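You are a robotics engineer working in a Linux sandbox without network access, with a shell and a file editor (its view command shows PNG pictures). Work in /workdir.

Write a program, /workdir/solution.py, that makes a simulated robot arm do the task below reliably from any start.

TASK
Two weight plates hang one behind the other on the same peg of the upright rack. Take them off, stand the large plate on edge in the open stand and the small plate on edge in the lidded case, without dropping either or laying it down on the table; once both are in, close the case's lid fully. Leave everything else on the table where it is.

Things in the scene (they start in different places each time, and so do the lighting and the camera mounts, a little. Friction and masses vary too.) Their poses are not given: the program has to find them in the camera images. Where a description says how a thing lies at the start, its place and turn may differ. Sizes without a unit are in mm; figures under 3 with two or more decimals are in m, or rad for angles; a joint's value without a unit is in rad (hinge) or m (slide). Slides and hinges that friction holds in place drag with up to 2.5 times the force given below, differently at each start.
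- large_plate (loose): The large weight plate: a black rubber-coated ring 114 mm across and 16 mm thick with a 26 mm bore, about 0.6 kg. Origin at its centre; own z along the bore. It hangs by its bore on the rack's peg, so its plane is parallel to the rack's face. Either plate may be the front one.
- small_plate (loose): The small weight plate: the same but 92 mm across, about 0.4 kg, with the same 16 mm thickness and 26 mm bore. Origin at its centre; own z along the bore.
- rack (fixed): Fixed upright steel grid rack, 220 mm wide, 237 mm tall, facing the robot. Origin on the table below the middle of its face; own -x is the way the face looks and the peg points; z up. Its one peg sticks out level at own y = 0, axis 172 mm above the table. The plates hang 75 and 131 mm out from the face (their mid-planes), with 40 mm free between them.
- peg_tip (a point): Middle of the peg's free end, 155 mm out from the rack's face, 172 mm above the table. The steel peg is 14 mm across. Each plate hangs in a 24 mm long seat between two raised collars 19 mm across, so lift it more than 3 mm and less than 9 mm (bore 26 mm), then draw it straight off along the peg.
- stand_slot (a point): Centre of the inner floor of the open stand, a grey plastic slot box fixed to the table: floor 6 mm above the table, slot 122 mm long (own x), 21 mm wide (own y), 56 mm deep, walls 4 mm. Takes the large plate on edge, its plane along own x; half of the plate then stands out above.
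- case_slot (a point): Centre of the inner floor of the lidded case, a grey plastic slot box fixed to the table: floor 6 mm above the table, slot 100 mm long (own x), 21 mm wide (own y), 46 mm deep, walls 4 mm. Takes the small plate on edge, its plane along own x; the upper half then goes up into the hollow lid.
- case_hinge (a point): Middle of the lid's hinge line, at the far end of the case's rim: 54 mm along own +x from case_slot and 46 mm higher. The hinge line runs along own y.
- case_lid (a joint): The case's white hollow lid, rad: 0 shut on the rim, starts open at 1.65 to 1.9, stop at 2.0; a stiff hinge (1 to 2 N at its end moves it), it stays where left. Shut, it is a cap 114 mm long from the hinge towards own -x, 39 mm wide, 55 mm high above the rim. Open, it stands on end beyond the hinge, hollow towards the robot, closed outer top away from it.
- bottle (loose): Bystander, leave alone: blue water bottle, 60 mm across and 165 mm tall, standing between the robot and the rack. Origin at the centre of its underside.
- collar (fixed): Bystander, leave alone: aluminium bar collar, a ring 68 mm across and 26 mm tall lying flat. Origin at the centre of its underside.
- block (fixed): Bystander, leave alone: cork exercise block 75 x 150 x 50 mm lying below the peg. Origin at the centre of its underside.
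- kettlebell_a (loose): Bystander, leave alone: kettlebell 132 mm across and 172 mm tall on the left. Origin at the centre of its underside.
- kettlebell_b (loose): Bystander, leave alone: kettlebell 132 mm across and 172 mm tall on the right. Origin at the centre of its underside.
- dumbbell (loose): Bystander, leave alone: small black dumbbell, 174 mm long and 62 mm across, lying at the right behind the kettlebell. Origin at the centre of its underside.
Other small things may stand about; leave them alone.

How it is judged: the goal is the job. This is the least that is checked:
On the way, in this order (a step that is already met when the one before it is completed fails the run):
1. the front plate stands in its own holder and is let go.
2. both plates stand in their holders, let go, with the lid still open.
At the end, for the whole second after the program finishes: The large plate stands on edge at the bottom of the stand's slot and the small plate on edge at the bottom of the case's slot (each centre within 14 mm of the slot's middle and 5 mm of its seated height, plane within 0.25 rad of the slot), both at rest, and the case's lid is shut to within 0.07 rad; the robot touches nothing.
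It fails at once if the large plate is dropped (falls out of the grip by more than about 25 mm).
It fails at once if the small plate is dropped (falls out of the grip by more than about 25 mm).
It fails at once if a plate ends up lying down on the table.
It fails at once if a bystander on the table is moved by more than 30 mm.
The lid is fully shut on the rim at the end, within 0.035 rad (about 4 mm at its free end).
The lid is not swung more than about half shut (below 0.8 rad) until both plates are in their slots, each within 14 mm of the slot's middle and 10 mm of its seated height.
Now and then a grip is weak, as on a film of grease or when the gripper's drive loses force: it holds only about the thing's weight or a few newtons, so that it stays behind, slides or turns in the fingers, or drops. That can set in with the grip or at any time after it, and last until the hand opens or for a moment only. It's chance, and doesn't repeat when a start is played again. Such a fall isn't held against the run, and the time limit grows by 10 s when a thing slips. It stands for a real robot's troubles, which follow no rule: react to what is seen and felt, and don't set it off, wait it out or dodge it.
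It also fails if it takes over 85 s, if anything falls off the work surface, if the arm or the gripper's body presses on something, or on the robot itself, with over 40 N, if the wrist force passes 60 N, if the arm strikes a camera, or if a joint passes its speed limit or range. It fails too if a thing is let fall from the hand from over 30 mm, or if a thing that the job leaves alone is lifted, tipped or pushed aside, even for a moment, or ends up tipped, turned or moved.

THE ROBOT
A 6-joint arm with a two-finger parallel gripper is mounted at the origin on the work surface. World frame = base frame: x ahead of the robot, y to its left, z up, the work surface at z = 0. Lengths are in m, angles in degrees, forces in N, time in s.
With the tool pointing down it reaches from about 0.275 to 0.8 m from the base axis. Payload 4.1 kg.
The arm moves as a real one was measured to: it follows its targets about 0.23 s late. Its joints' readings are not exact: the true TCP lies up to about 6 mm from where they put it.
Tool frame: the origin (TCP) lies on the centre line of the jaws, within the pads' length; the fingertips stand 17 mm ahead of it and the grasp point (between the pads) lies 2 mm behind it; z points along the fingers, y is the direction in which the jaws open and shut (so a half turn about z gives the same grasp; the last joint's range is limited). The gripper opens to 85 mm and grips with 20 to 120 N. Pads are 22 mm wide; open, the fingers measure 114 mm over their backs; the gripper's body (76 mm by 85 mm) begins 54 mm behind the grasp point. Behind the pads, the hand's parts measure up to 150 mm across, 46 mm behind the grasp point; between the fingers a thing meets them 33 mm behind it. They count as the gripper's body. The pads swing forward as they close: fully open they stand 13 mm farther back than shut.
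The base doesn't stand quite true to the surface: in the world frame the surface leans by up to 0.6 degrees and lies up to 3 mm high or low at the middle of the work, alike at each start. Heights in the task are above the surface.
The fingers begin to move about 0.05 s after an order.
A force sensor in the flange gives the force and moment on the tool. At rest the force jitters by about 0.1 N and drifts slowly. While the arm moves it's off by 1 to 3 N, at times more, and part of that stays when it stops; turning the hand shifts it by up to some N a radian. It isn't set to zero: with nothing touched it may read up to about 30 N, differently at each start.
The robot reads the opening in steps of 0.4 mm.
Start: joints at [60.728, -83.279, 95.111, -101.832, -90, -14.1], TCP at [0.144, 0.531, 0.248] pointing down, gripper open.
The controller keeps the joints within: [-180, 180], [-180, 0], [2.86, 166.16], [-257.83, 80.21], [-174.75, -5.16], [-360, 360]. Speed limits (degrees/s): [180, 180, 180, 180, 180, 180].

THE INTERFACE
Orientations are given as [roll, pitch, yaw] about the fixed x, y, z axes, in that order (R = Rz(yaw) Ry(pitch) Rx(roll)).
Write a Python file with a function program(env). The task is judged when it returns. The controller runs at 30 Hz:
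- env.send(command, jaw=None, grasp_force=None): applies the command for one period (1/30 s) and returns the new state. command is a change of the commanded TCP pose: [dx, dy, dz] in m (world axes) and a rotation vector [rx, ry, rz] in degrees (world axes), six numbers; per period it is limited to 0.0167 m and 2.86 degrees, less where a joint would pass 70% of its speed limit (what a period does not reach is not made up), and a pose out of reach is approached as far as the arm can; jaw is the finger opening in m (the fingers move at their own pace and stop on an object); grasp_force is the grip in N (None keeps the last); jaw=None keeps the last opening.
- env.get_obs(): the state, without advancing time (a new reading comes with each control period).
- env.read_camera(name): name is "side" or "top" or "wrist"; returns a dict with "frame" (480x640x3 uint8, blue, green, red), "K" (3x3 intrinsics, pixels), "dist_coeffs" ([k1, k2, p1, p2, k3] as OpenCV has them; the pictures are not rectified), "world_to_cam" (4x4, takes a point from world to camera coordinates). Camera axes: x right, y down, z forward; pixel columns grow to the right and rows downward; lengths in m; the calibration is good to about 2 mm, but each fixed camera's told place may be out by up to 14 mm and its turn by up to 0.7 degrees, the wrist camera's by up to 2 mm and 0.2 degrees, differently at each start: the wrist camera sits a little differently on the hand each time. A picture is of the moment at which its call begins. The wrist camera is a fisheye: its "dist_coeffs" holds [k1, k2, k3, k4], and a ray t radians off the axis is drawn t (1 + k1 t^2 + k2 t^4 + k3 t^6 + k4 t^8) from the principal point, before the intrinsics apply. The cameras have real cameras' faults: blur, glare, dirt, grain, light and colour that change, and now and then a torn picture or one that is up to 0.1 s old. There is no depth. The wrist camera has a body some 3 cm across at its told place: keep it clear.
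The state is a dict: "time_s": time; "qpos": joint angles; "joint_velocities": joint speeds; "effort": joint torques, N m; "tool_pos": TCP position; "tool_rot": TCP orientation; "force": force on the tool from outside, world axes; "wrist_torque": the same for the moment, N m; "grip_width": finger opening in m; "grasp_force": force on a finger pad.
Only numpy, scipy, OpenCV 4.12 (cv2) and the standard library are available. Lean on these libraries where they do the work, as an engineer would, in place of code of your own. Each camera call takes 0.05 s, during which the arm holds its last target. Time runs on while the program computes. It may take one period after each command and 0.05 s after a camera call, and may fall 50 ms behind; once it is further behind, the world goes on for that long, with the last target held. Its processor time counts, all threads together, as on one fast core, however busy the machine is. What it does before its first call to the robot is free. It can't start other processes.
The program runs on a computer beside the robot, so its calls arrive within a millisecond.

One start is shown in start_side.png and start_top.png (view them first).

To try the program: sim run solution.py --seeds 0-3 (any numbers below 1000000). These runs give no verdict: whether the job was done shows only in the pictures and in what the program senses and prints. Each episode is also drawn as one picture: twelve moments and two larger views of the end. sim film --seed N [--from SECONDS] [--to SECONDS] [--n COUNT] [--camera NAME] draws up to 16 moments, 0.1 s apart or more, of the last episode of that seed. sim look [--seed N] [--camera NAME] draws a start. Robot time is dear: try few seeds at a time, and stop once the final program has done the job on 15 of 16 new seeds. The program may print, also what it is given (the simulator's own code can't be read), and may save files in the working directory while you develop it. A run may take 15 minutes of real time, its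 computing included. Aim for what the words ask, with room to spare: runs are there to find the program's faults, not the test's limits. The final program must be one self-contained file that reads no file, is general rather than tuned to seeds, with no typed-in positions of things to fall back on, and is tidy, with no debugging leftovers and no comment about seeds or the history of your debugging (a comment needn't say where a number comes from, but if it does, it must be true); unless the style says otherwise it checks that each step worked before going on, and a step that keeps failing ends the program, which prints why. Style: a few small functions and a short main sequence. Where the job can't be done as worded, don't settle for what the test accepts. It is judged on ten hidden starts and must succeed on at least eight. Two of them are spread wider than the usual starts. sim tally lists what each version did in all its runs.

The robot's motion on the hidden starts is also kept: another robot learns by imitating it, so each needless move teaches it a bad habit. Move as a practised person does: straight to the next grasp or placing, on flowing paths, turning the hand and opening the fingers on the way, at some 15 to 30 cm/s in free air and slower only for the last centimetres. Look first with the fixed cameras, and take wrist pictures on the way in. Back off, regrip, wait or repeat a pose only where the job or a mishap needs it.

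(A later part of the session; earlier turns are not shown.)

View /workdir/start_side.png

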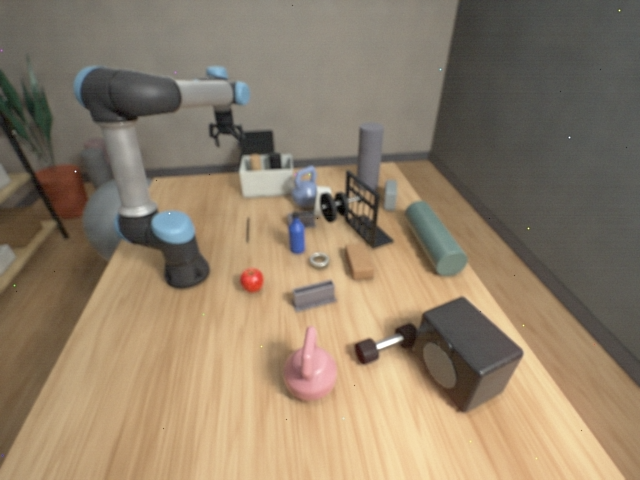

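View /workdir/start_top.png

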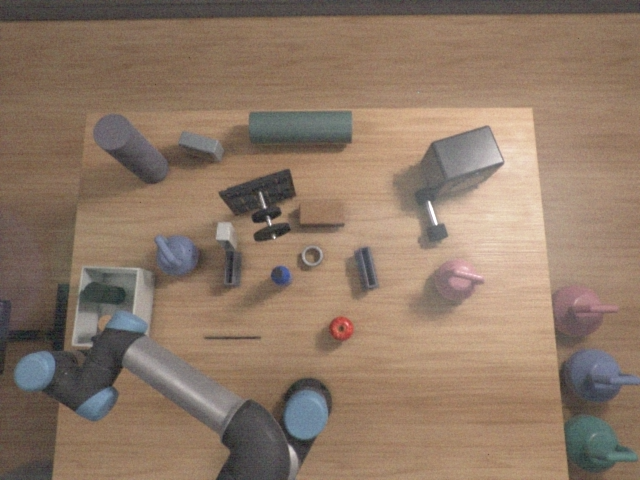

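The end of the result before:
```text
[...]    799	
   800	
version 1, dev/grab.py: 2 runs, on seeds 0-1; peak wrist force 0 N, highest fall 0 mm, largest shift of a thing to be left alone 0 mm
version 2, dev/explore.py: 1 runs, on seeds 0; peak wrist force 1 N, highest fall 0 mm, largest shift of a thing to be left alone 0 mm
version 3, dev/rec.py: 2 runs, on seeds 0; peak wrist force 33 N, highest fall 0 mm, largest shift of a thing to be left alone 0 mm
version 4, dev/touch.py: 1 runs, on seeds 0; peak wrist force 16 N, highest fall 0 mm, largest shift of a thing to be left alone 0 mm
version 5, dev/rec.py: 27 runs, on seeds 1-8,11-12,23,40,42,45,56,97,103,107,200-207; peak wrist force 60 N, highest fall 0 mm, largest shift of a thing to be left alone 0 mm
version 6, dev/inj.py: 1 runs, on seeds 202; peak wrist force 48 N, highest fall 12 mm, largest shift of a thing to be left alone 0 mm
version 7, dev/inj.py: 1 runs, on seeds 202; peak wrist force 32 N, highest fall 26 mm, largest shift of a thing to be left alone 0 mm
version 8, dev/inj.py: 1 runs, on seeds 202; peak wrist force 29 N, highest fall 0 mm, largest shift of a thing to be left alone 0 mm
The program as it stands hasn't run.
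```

```bash
cd /workdir && sed -n 800,900p solution.py; python3 -m pyflakes solution.py 2>&1 | head; sim --help 2>&1 | head -30
```

```text

def press_lid(arm, shut):
    """Press the almost shut lid down. True if it meets a hard stop at the height of the rim."""
    if not arm.go(shut + 6 * MM * UP, SLOW, arm.feels(18)):
        return False
    for limit in (11, 18):
        stopped = not arm.go(shut - 10 * MM * UP, 0.008, lambda: arm.force[2] > limit, within=2 * MM)
        if stopped and arm.pose[2] < shut[2] + 6 * MM:
            return True
    return False


def shut_lid(arm, scene):
    """Close the lid and rise clear. Where there is room, the fingers allow for its widest opening."""
    cramped = lid_tilt(scene, LID_ANGLES[-1]).any()
    for angle in (scene.lid_angle if cramped else LID_ANGLES[-1], LID_STOP):
        arm.tilt = lid_tilt(scene, angle)
        behind, *arc, shut = lid_push(scene.holder("small"), angle, arm.tilt)
        closed = swing_lid(arm, scene, behind, arc) and press_lid(arm, shut)
        arm.go(arm.lead + 50 * MM * UP, 0.15, within=5 * MM)
        if closed:
            return
        print("the lid is not shut yet")
    raise Failure("the lid does not come down on the rim")


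def program(env):
    arm = Arm(env)
    try:
        scene = Scene(arm)
        for seat in SEATS:
            size = take_plate(arm, scene, seat)
            stand_plate(arm, scene, size)
        shut_lid(arm, scene)
        print("done: both plates stand in their holders and the lid is shut")
    except Failure as reason:
        print(f"stopped: {reason}")
usage: sim [-h] {run,look,film,tally} ...

positional arguments:
  {run,look,film,tally}

options:
  -h, --help            show this help message and exit
```

```bash
cd /workdir && time sim run solution.py --seeds 300-303
```

```text
seed 300: ran (33.67 s, 0.72 s of it while the program computed)
  peaks (forces smoothed over 0.04 s; joint_speed as a share of its limit): {'wrist_N': 20.77, 'joint_speed': 0.54}
  printed:
    done: both plates stand in their holders and the lid is shut
seed 301: ran (36.06 s, 0.76 s of it while the program computed)
  peaks (forces smoothed over 0.04 s; joint_speed as a share of its limit): {'wrist_N': 28.74, 'joint_speed': 0.56}
  printed:
    done: both plates stand in their holders and the lid is shut
seed 302: ran (34.47 s, 0.77 s of it while the program computed)
  peaks (forces smoothed over 0.04 s; joint_speed as a share of its limit): {'wrist_N': 22.03, 'joint_speed': 0.52}
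  printed:
    the plate is slipping: gripping harder
    done: both plates stand in their holders and the lid is shut
seed 303: ran (35.3 s, 0.75 s of it while the program computed)
  peaks (forces smoothed over 0.04 s; joint_speed as a share of its limit): {'wrist_N': 23.3, 'joint_speed': 0.52}
  printed:
    the large plate did not come along: taking hold again
    done: both plates stand in their holders and the lid is shut
seed 300 drawn, picture: /workdir/pics/film_40_300.png
seed 301 drawn, picture: /workdir/pics/film_40_301.png
seed 302 drawn, picture: /workdir/pics/film_40_302.png
seed 303 drawn, picture: /workdir/pics/film_40_303.png
4 run

real	0m49.558s
user	0m0.024s
sys	0m0.000s
```

View /workdir/pics/film_40_300.png

View /workdir/pics/film_40_301.png

View /workdir/pics/film_40_302.png

View /workdir/pics/film_40_303.png

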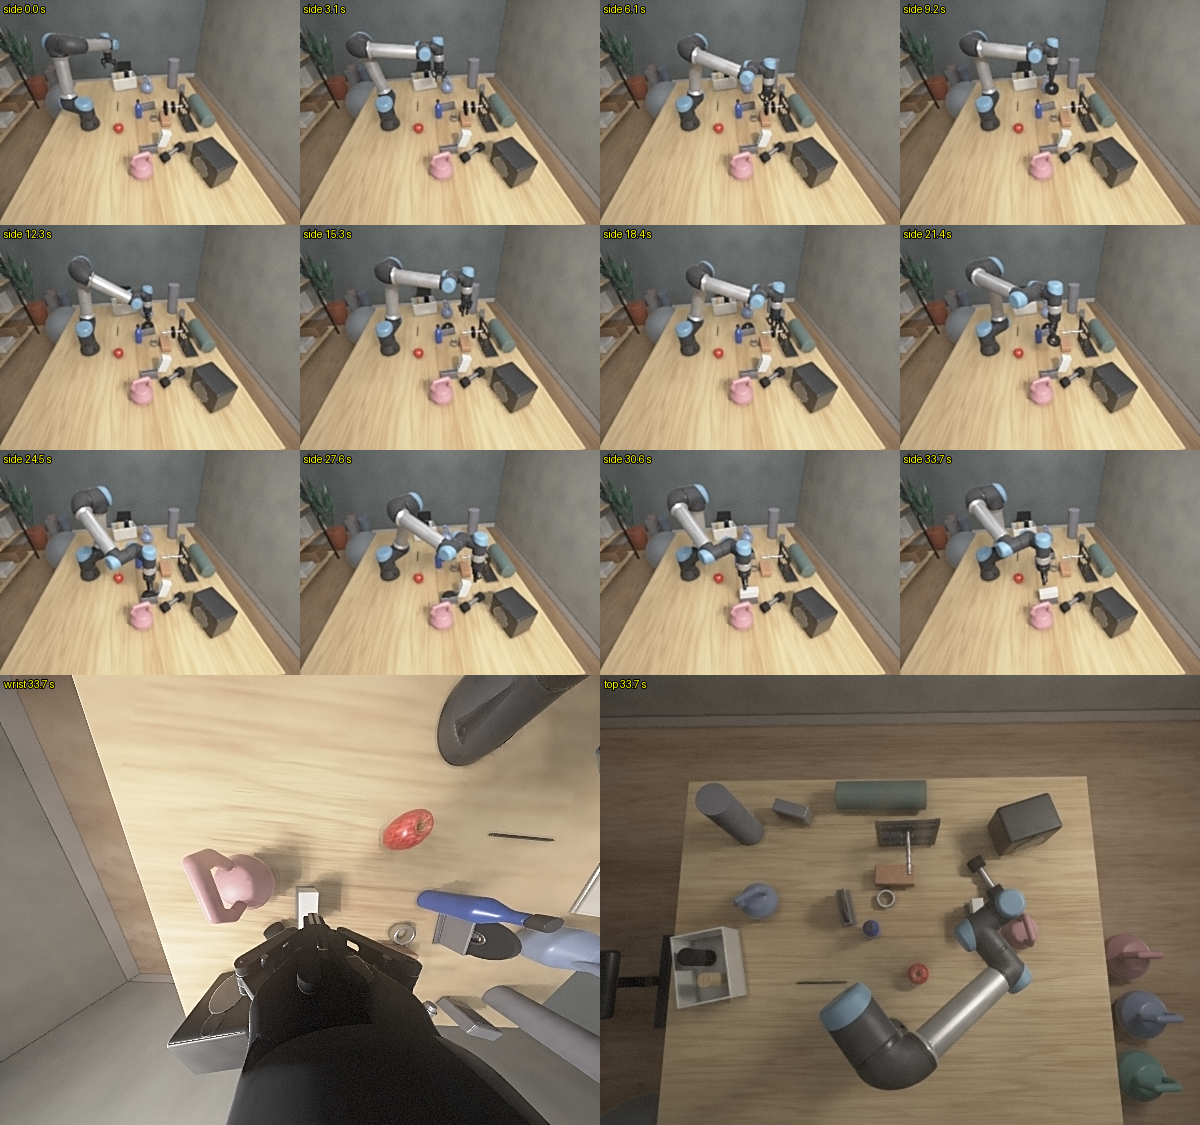

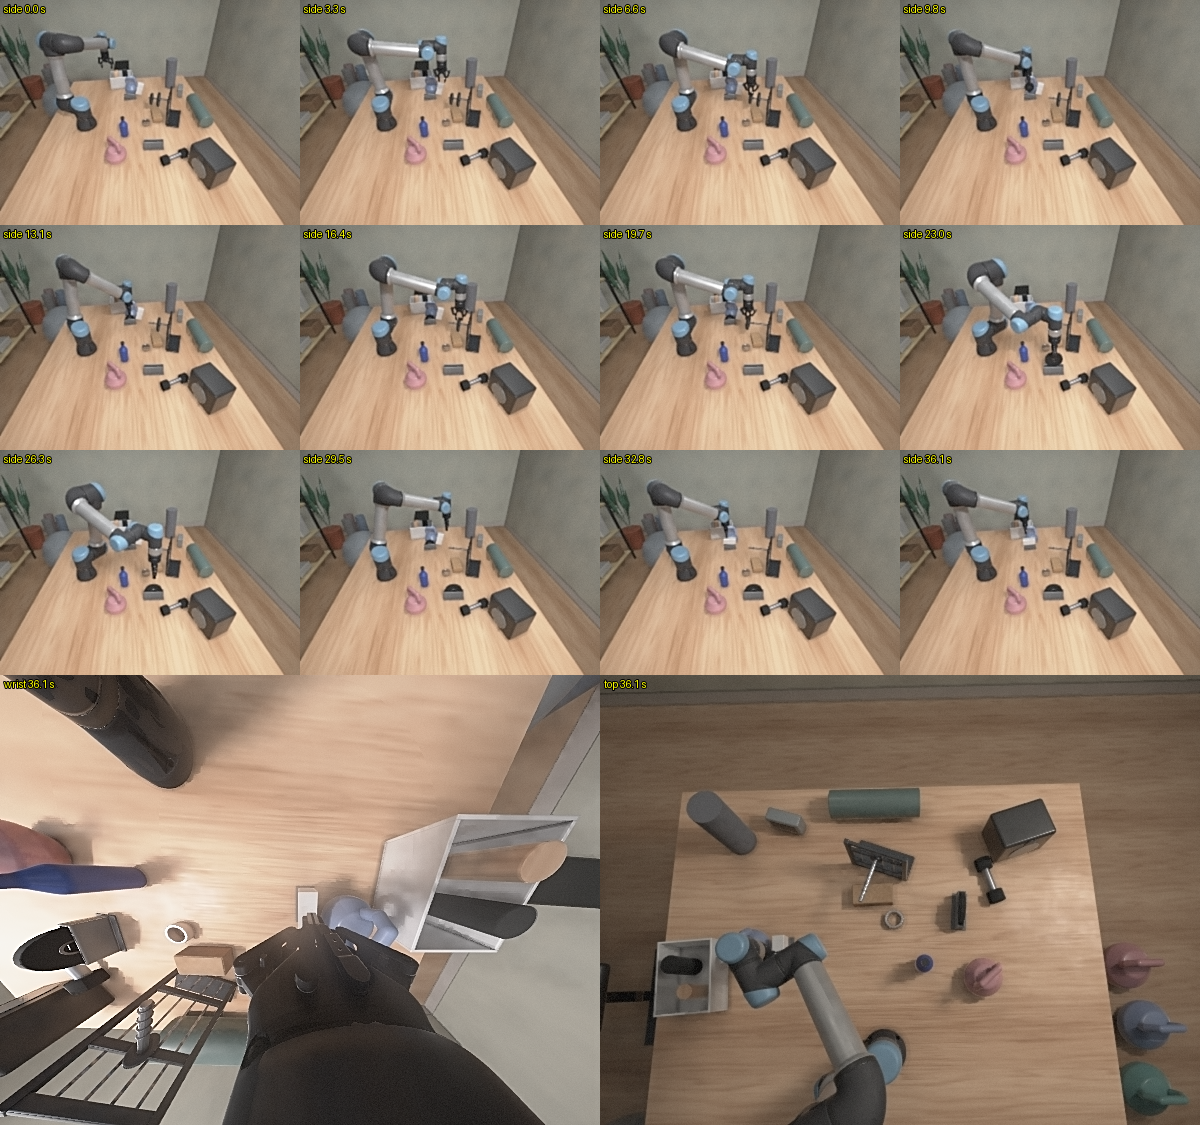

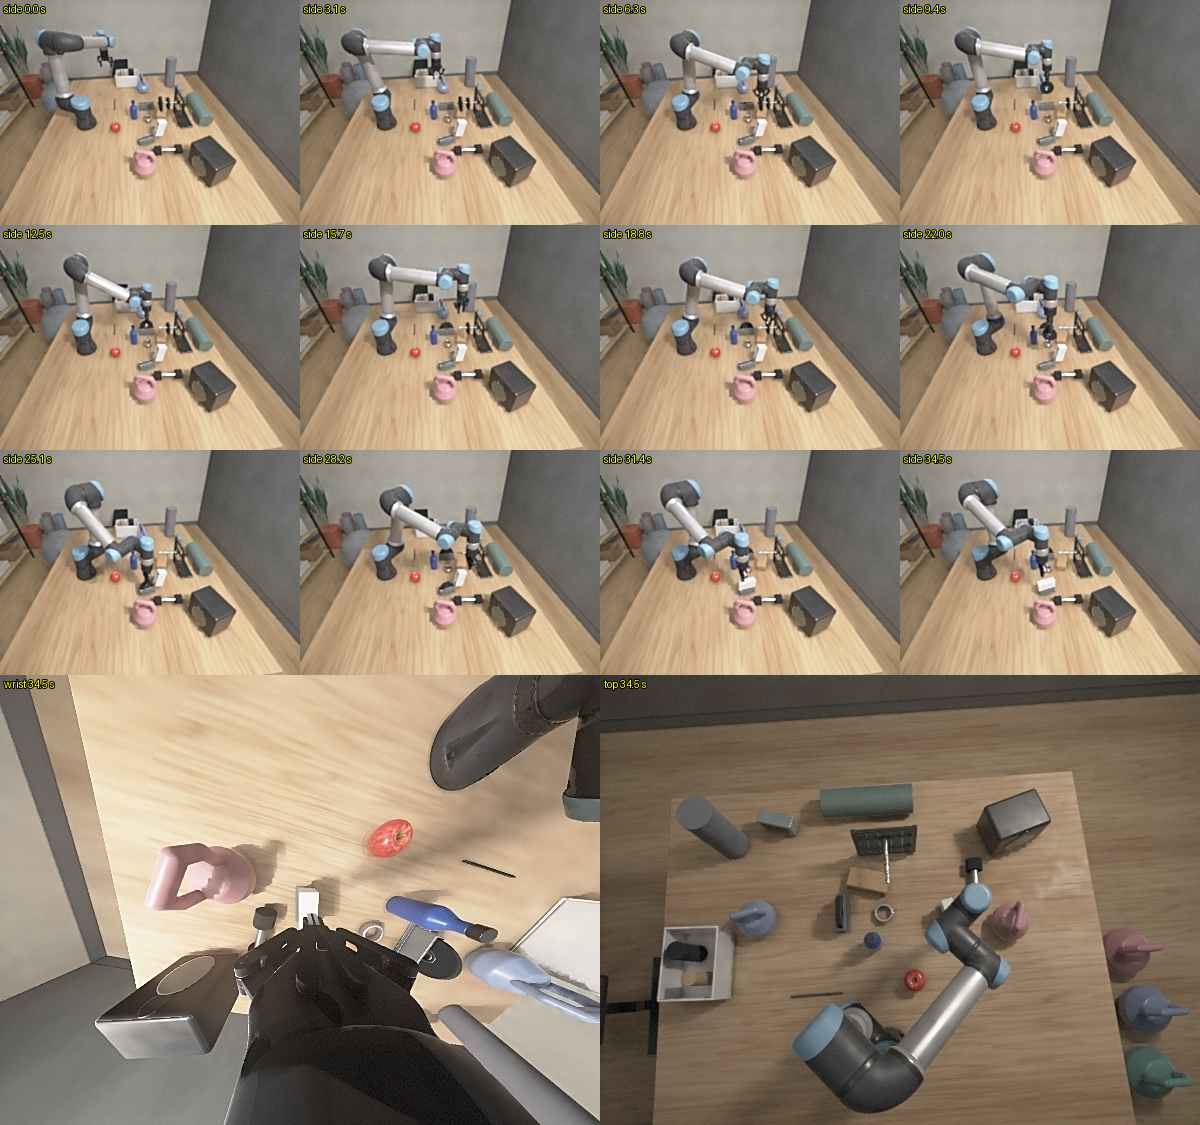

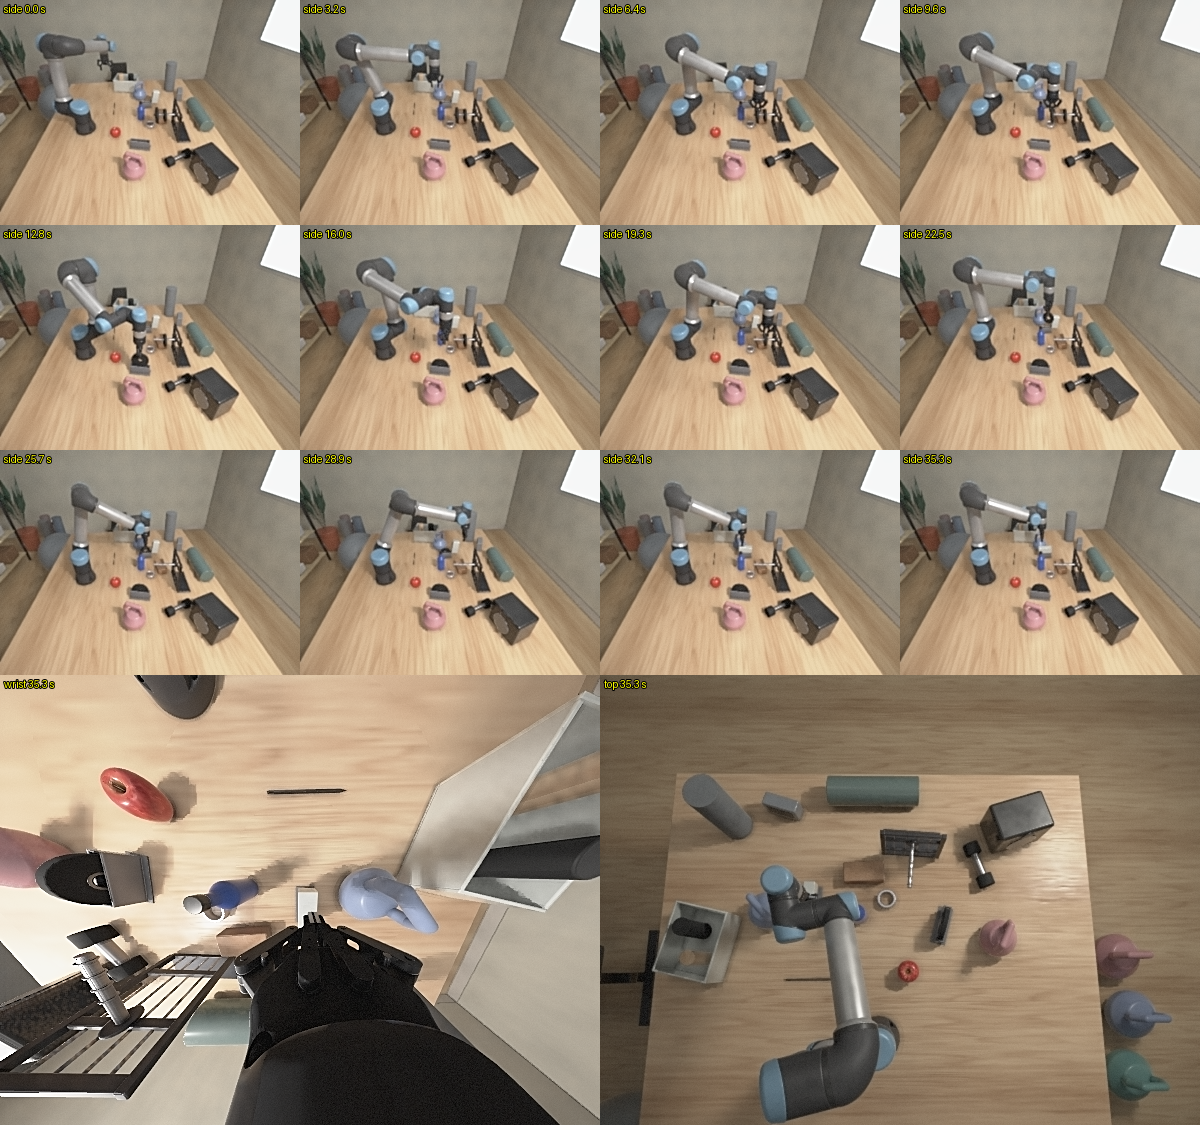

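```bash
cd /workdir && sim run solution.py --seeds 304-309; sim tally | tail -2
```

```text
seed 304: ran (35.81 s, 0.74 s of it while the program computed)
  peaks (forces smoothed over 0.04 s; joint_speed as a share of its limit): {'wrist_N': 25.02, 'joint_speed': 0.58}
  printed:
    done: both plates stand in their holders and the lid is shut
seed 305: ran (32.85 s, 0.78 s of it while the program computed)
  peaks (forces smoothed over 0.04 s; joint_speed as a share of its limit): {'wrist_N': 24.59, 'joint_speed': 0.55}
  printed:
    done: both plates stand in their holders and the lid is shut
seed 306: ran (35.66 s, 0.76 s of it while the program computed)
  peaks (forces smoothed over 0.04 s; joint_speed as a share of its limit): {'wrist_N': 25.62, 'joint_speed': 0.53}
  printed:
    done: both plates stand in their holders and the lid is shut
seed 307: ran (34.03 s, 0.78 s of it while the program computed)
  peaks (forces smoothed over 0.04 s; joint_speed as a share of its limit): {'wrist_N': 23.41, 'joint_speed': 0.52}
  printed:
    done: both plates stand in their holders and the lid is shut
seed 308: ran (36.05 s, 0.7 s of it while the program computed)
  peaks (forces smoothed over 0.04 s; joint_speed as a share of its limit): {'wrist_N': 27.75, 'joint_speed': 0.58}
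  printed:
    done: both plates stand in their holders and the lid is shut
seed 309: ran (34.71 s, 0.72 s of it while the program computed)
  peaks (forces smoothed over 0.04 s; joint_speed as a share of its limit): {'wrist_N': 26.08, 'joint_speed': 0.49}
  printed:
    the large plate did not come along: taking hold again
    done: both plates stand in their holders and the lid is shut
seed 304 drawn, picture: /workdir/pics/film_46_304.png
seed 305 drawn, picture: /workdir/pics/film_46_305.png
seed 306 drawn, picture: /workdir/pics/film_46_306.png
seed 307 drawn, picture: /workdir/pics/film_46_307.png
seed 308 drawn, picture: /workdir/pics/film_46_308.png
seed 309 drawn, picture: /workdir/pics/film_46_309.png
6 run
version 8, dev/inj.py: 1 runs, on seeds 202; peak wrist force 29 N, highest fall 0 mm, largest shift of a thing to be left alone 0 mm
version 9, solution.py as it stands: 10 runs, on seeds 300-309; peak wrist force 29 N, highest fall 0 mm, largest shift of a thing to be left alone 0 mm
```

```bash
cd /workdir && sim run solution.py --seeds 310-315; sim tally | tail -1
```

```text
seed 310: ran (33.07 s, 0.7 s of it while the program computed)
  peaks (forces smoothed over 0.04 s; joint_speed as a share of its limit): {'wrist_N': 22.71, 'joint_speed': 0.58}
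  printed:
    done: both plates stand in their holders and the lid is shut
seed 311: ran (35.28 s, 0.69 s of it while the program computed)
  peaks (forces smoothed over 0.04 s; joint_speed as a share of its limit): {'wrist_N': 20.92, 'joint_speed': 0.57}
  printed:
    the plate is slipping: gripping harder
    done: both plates stand in their holders and the lid is shut
seed 312: ran (36.44 s, 0.71 s of it while the program computed)
  peaks (forces smoothed over 0.04 s; joint_speed as a share of its limit): {'wrist_N': 26.28, 'joint_speed': 0.57}
  printed:
    the small plate did not come along: taking hold again
    done: both plates stand in their holders and the lid is shut
seed 313: ran (34.43 s, 0.69 s of it while the program computed)
  peaks (forces smoothed over 0.04 s; joint_speed as a share of its limit): {'wrist_N': 23.91, 'joint_speed': 0.53}
  printed:
    done: both plates stand in their holders and the lid is shut
seed 314: ran (34.35 s, 0.77 s of it while the program computed)
  peaks (forces smoothed over 0.04 s; joint_speed as a share of its limit): {'wrist_N': 24.17, 'joint_speed': 0.58}
  printed:
    done: both plates stand in their holders and the lid is shut
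seed 315: ran (35.58 s, 0.75 s of it while the program computed)
  peaks (forces smoothed over 0.04 s; joint_speed as a share of its limit): {'wrist_N': 25.94, 'joint_speed': 0.56}
  printed:
    done: both plates stand in their holders and the lid is shut
seed 310 drawn, picture: /workdir/pics/film_52_310.png
seed 311 drawn, picture: /workdir/pics/film_52_311.png
seed 312 drawn, picture: /workdir/pics/film_52_312.png
seed 313 drawn, picture: /workdir/pics/film_52_313.png
seed 314 drawn, picture: /workdir/pics/film_52_314.png
seed 315 drawn, picture: /workdir/pics/film_52_315.png
6 run
version 9, solution.py as it stands: 16 runs, on seeds 300-315; peak wrist force 29 N, highest fall 0 mm, largest shift of a thing to be left alone 0 mm
```

```bash
cd /workdir && python3 - <<'E'
import cv2,glob,numpy as np
for k,seeds in enumerate((range(304,310),range(310,316))):
    tiles=[]
    for s in seeds:
        im=cv2.imread(glob.glob(f'pics/film_*_{s}.png')[-1])
        side=cv2.resize(im[450+70:450+190,900+90:900+220],(390,360),interpolation=cv2.INTER_CUBIC)
        wr=cv2.resize(im[675+90:675+370,0:600],(771,360))
        t=np.hstack([side,wr]); cv2.putText(t,str(s),(5,25),0,0.9,(0,0,255),2); tiles.append(cv2.resize(t,None,fx=0.8,fy=0.8))
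    cv2.imwrite(f'/tmp/end{k}.png',np.vstack([np.hstack(tiles[i:i+2]) for i in (0,2,4)]))
E
```

View /tmp/end0.png

View /tmp/end1.png

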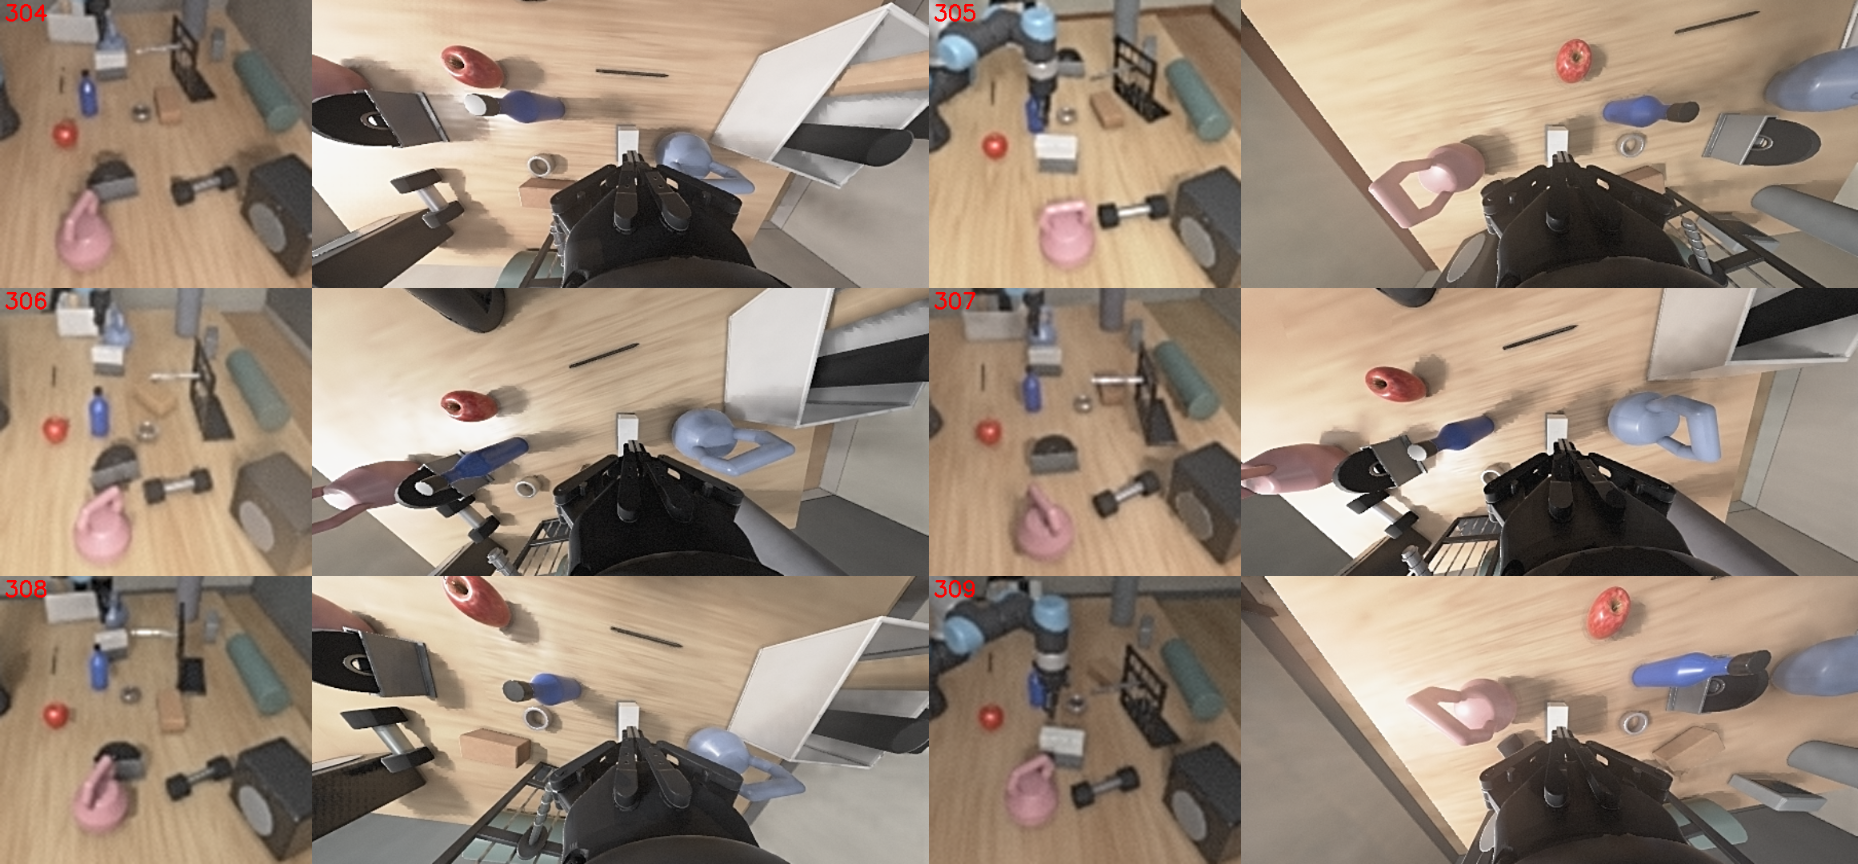

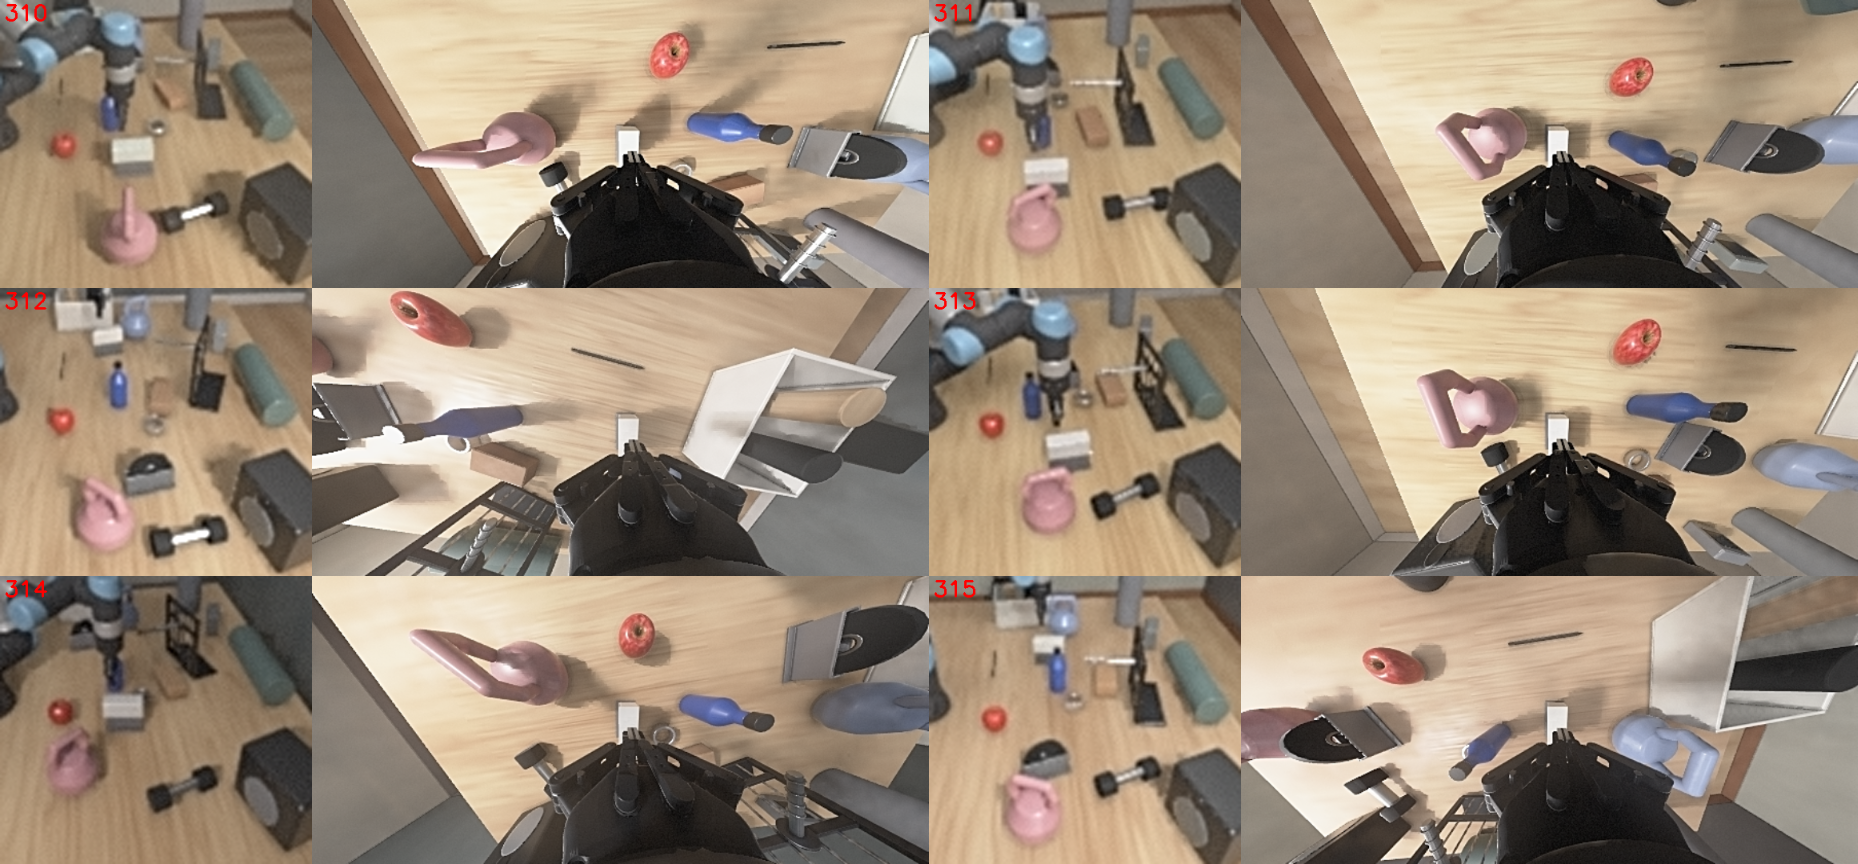

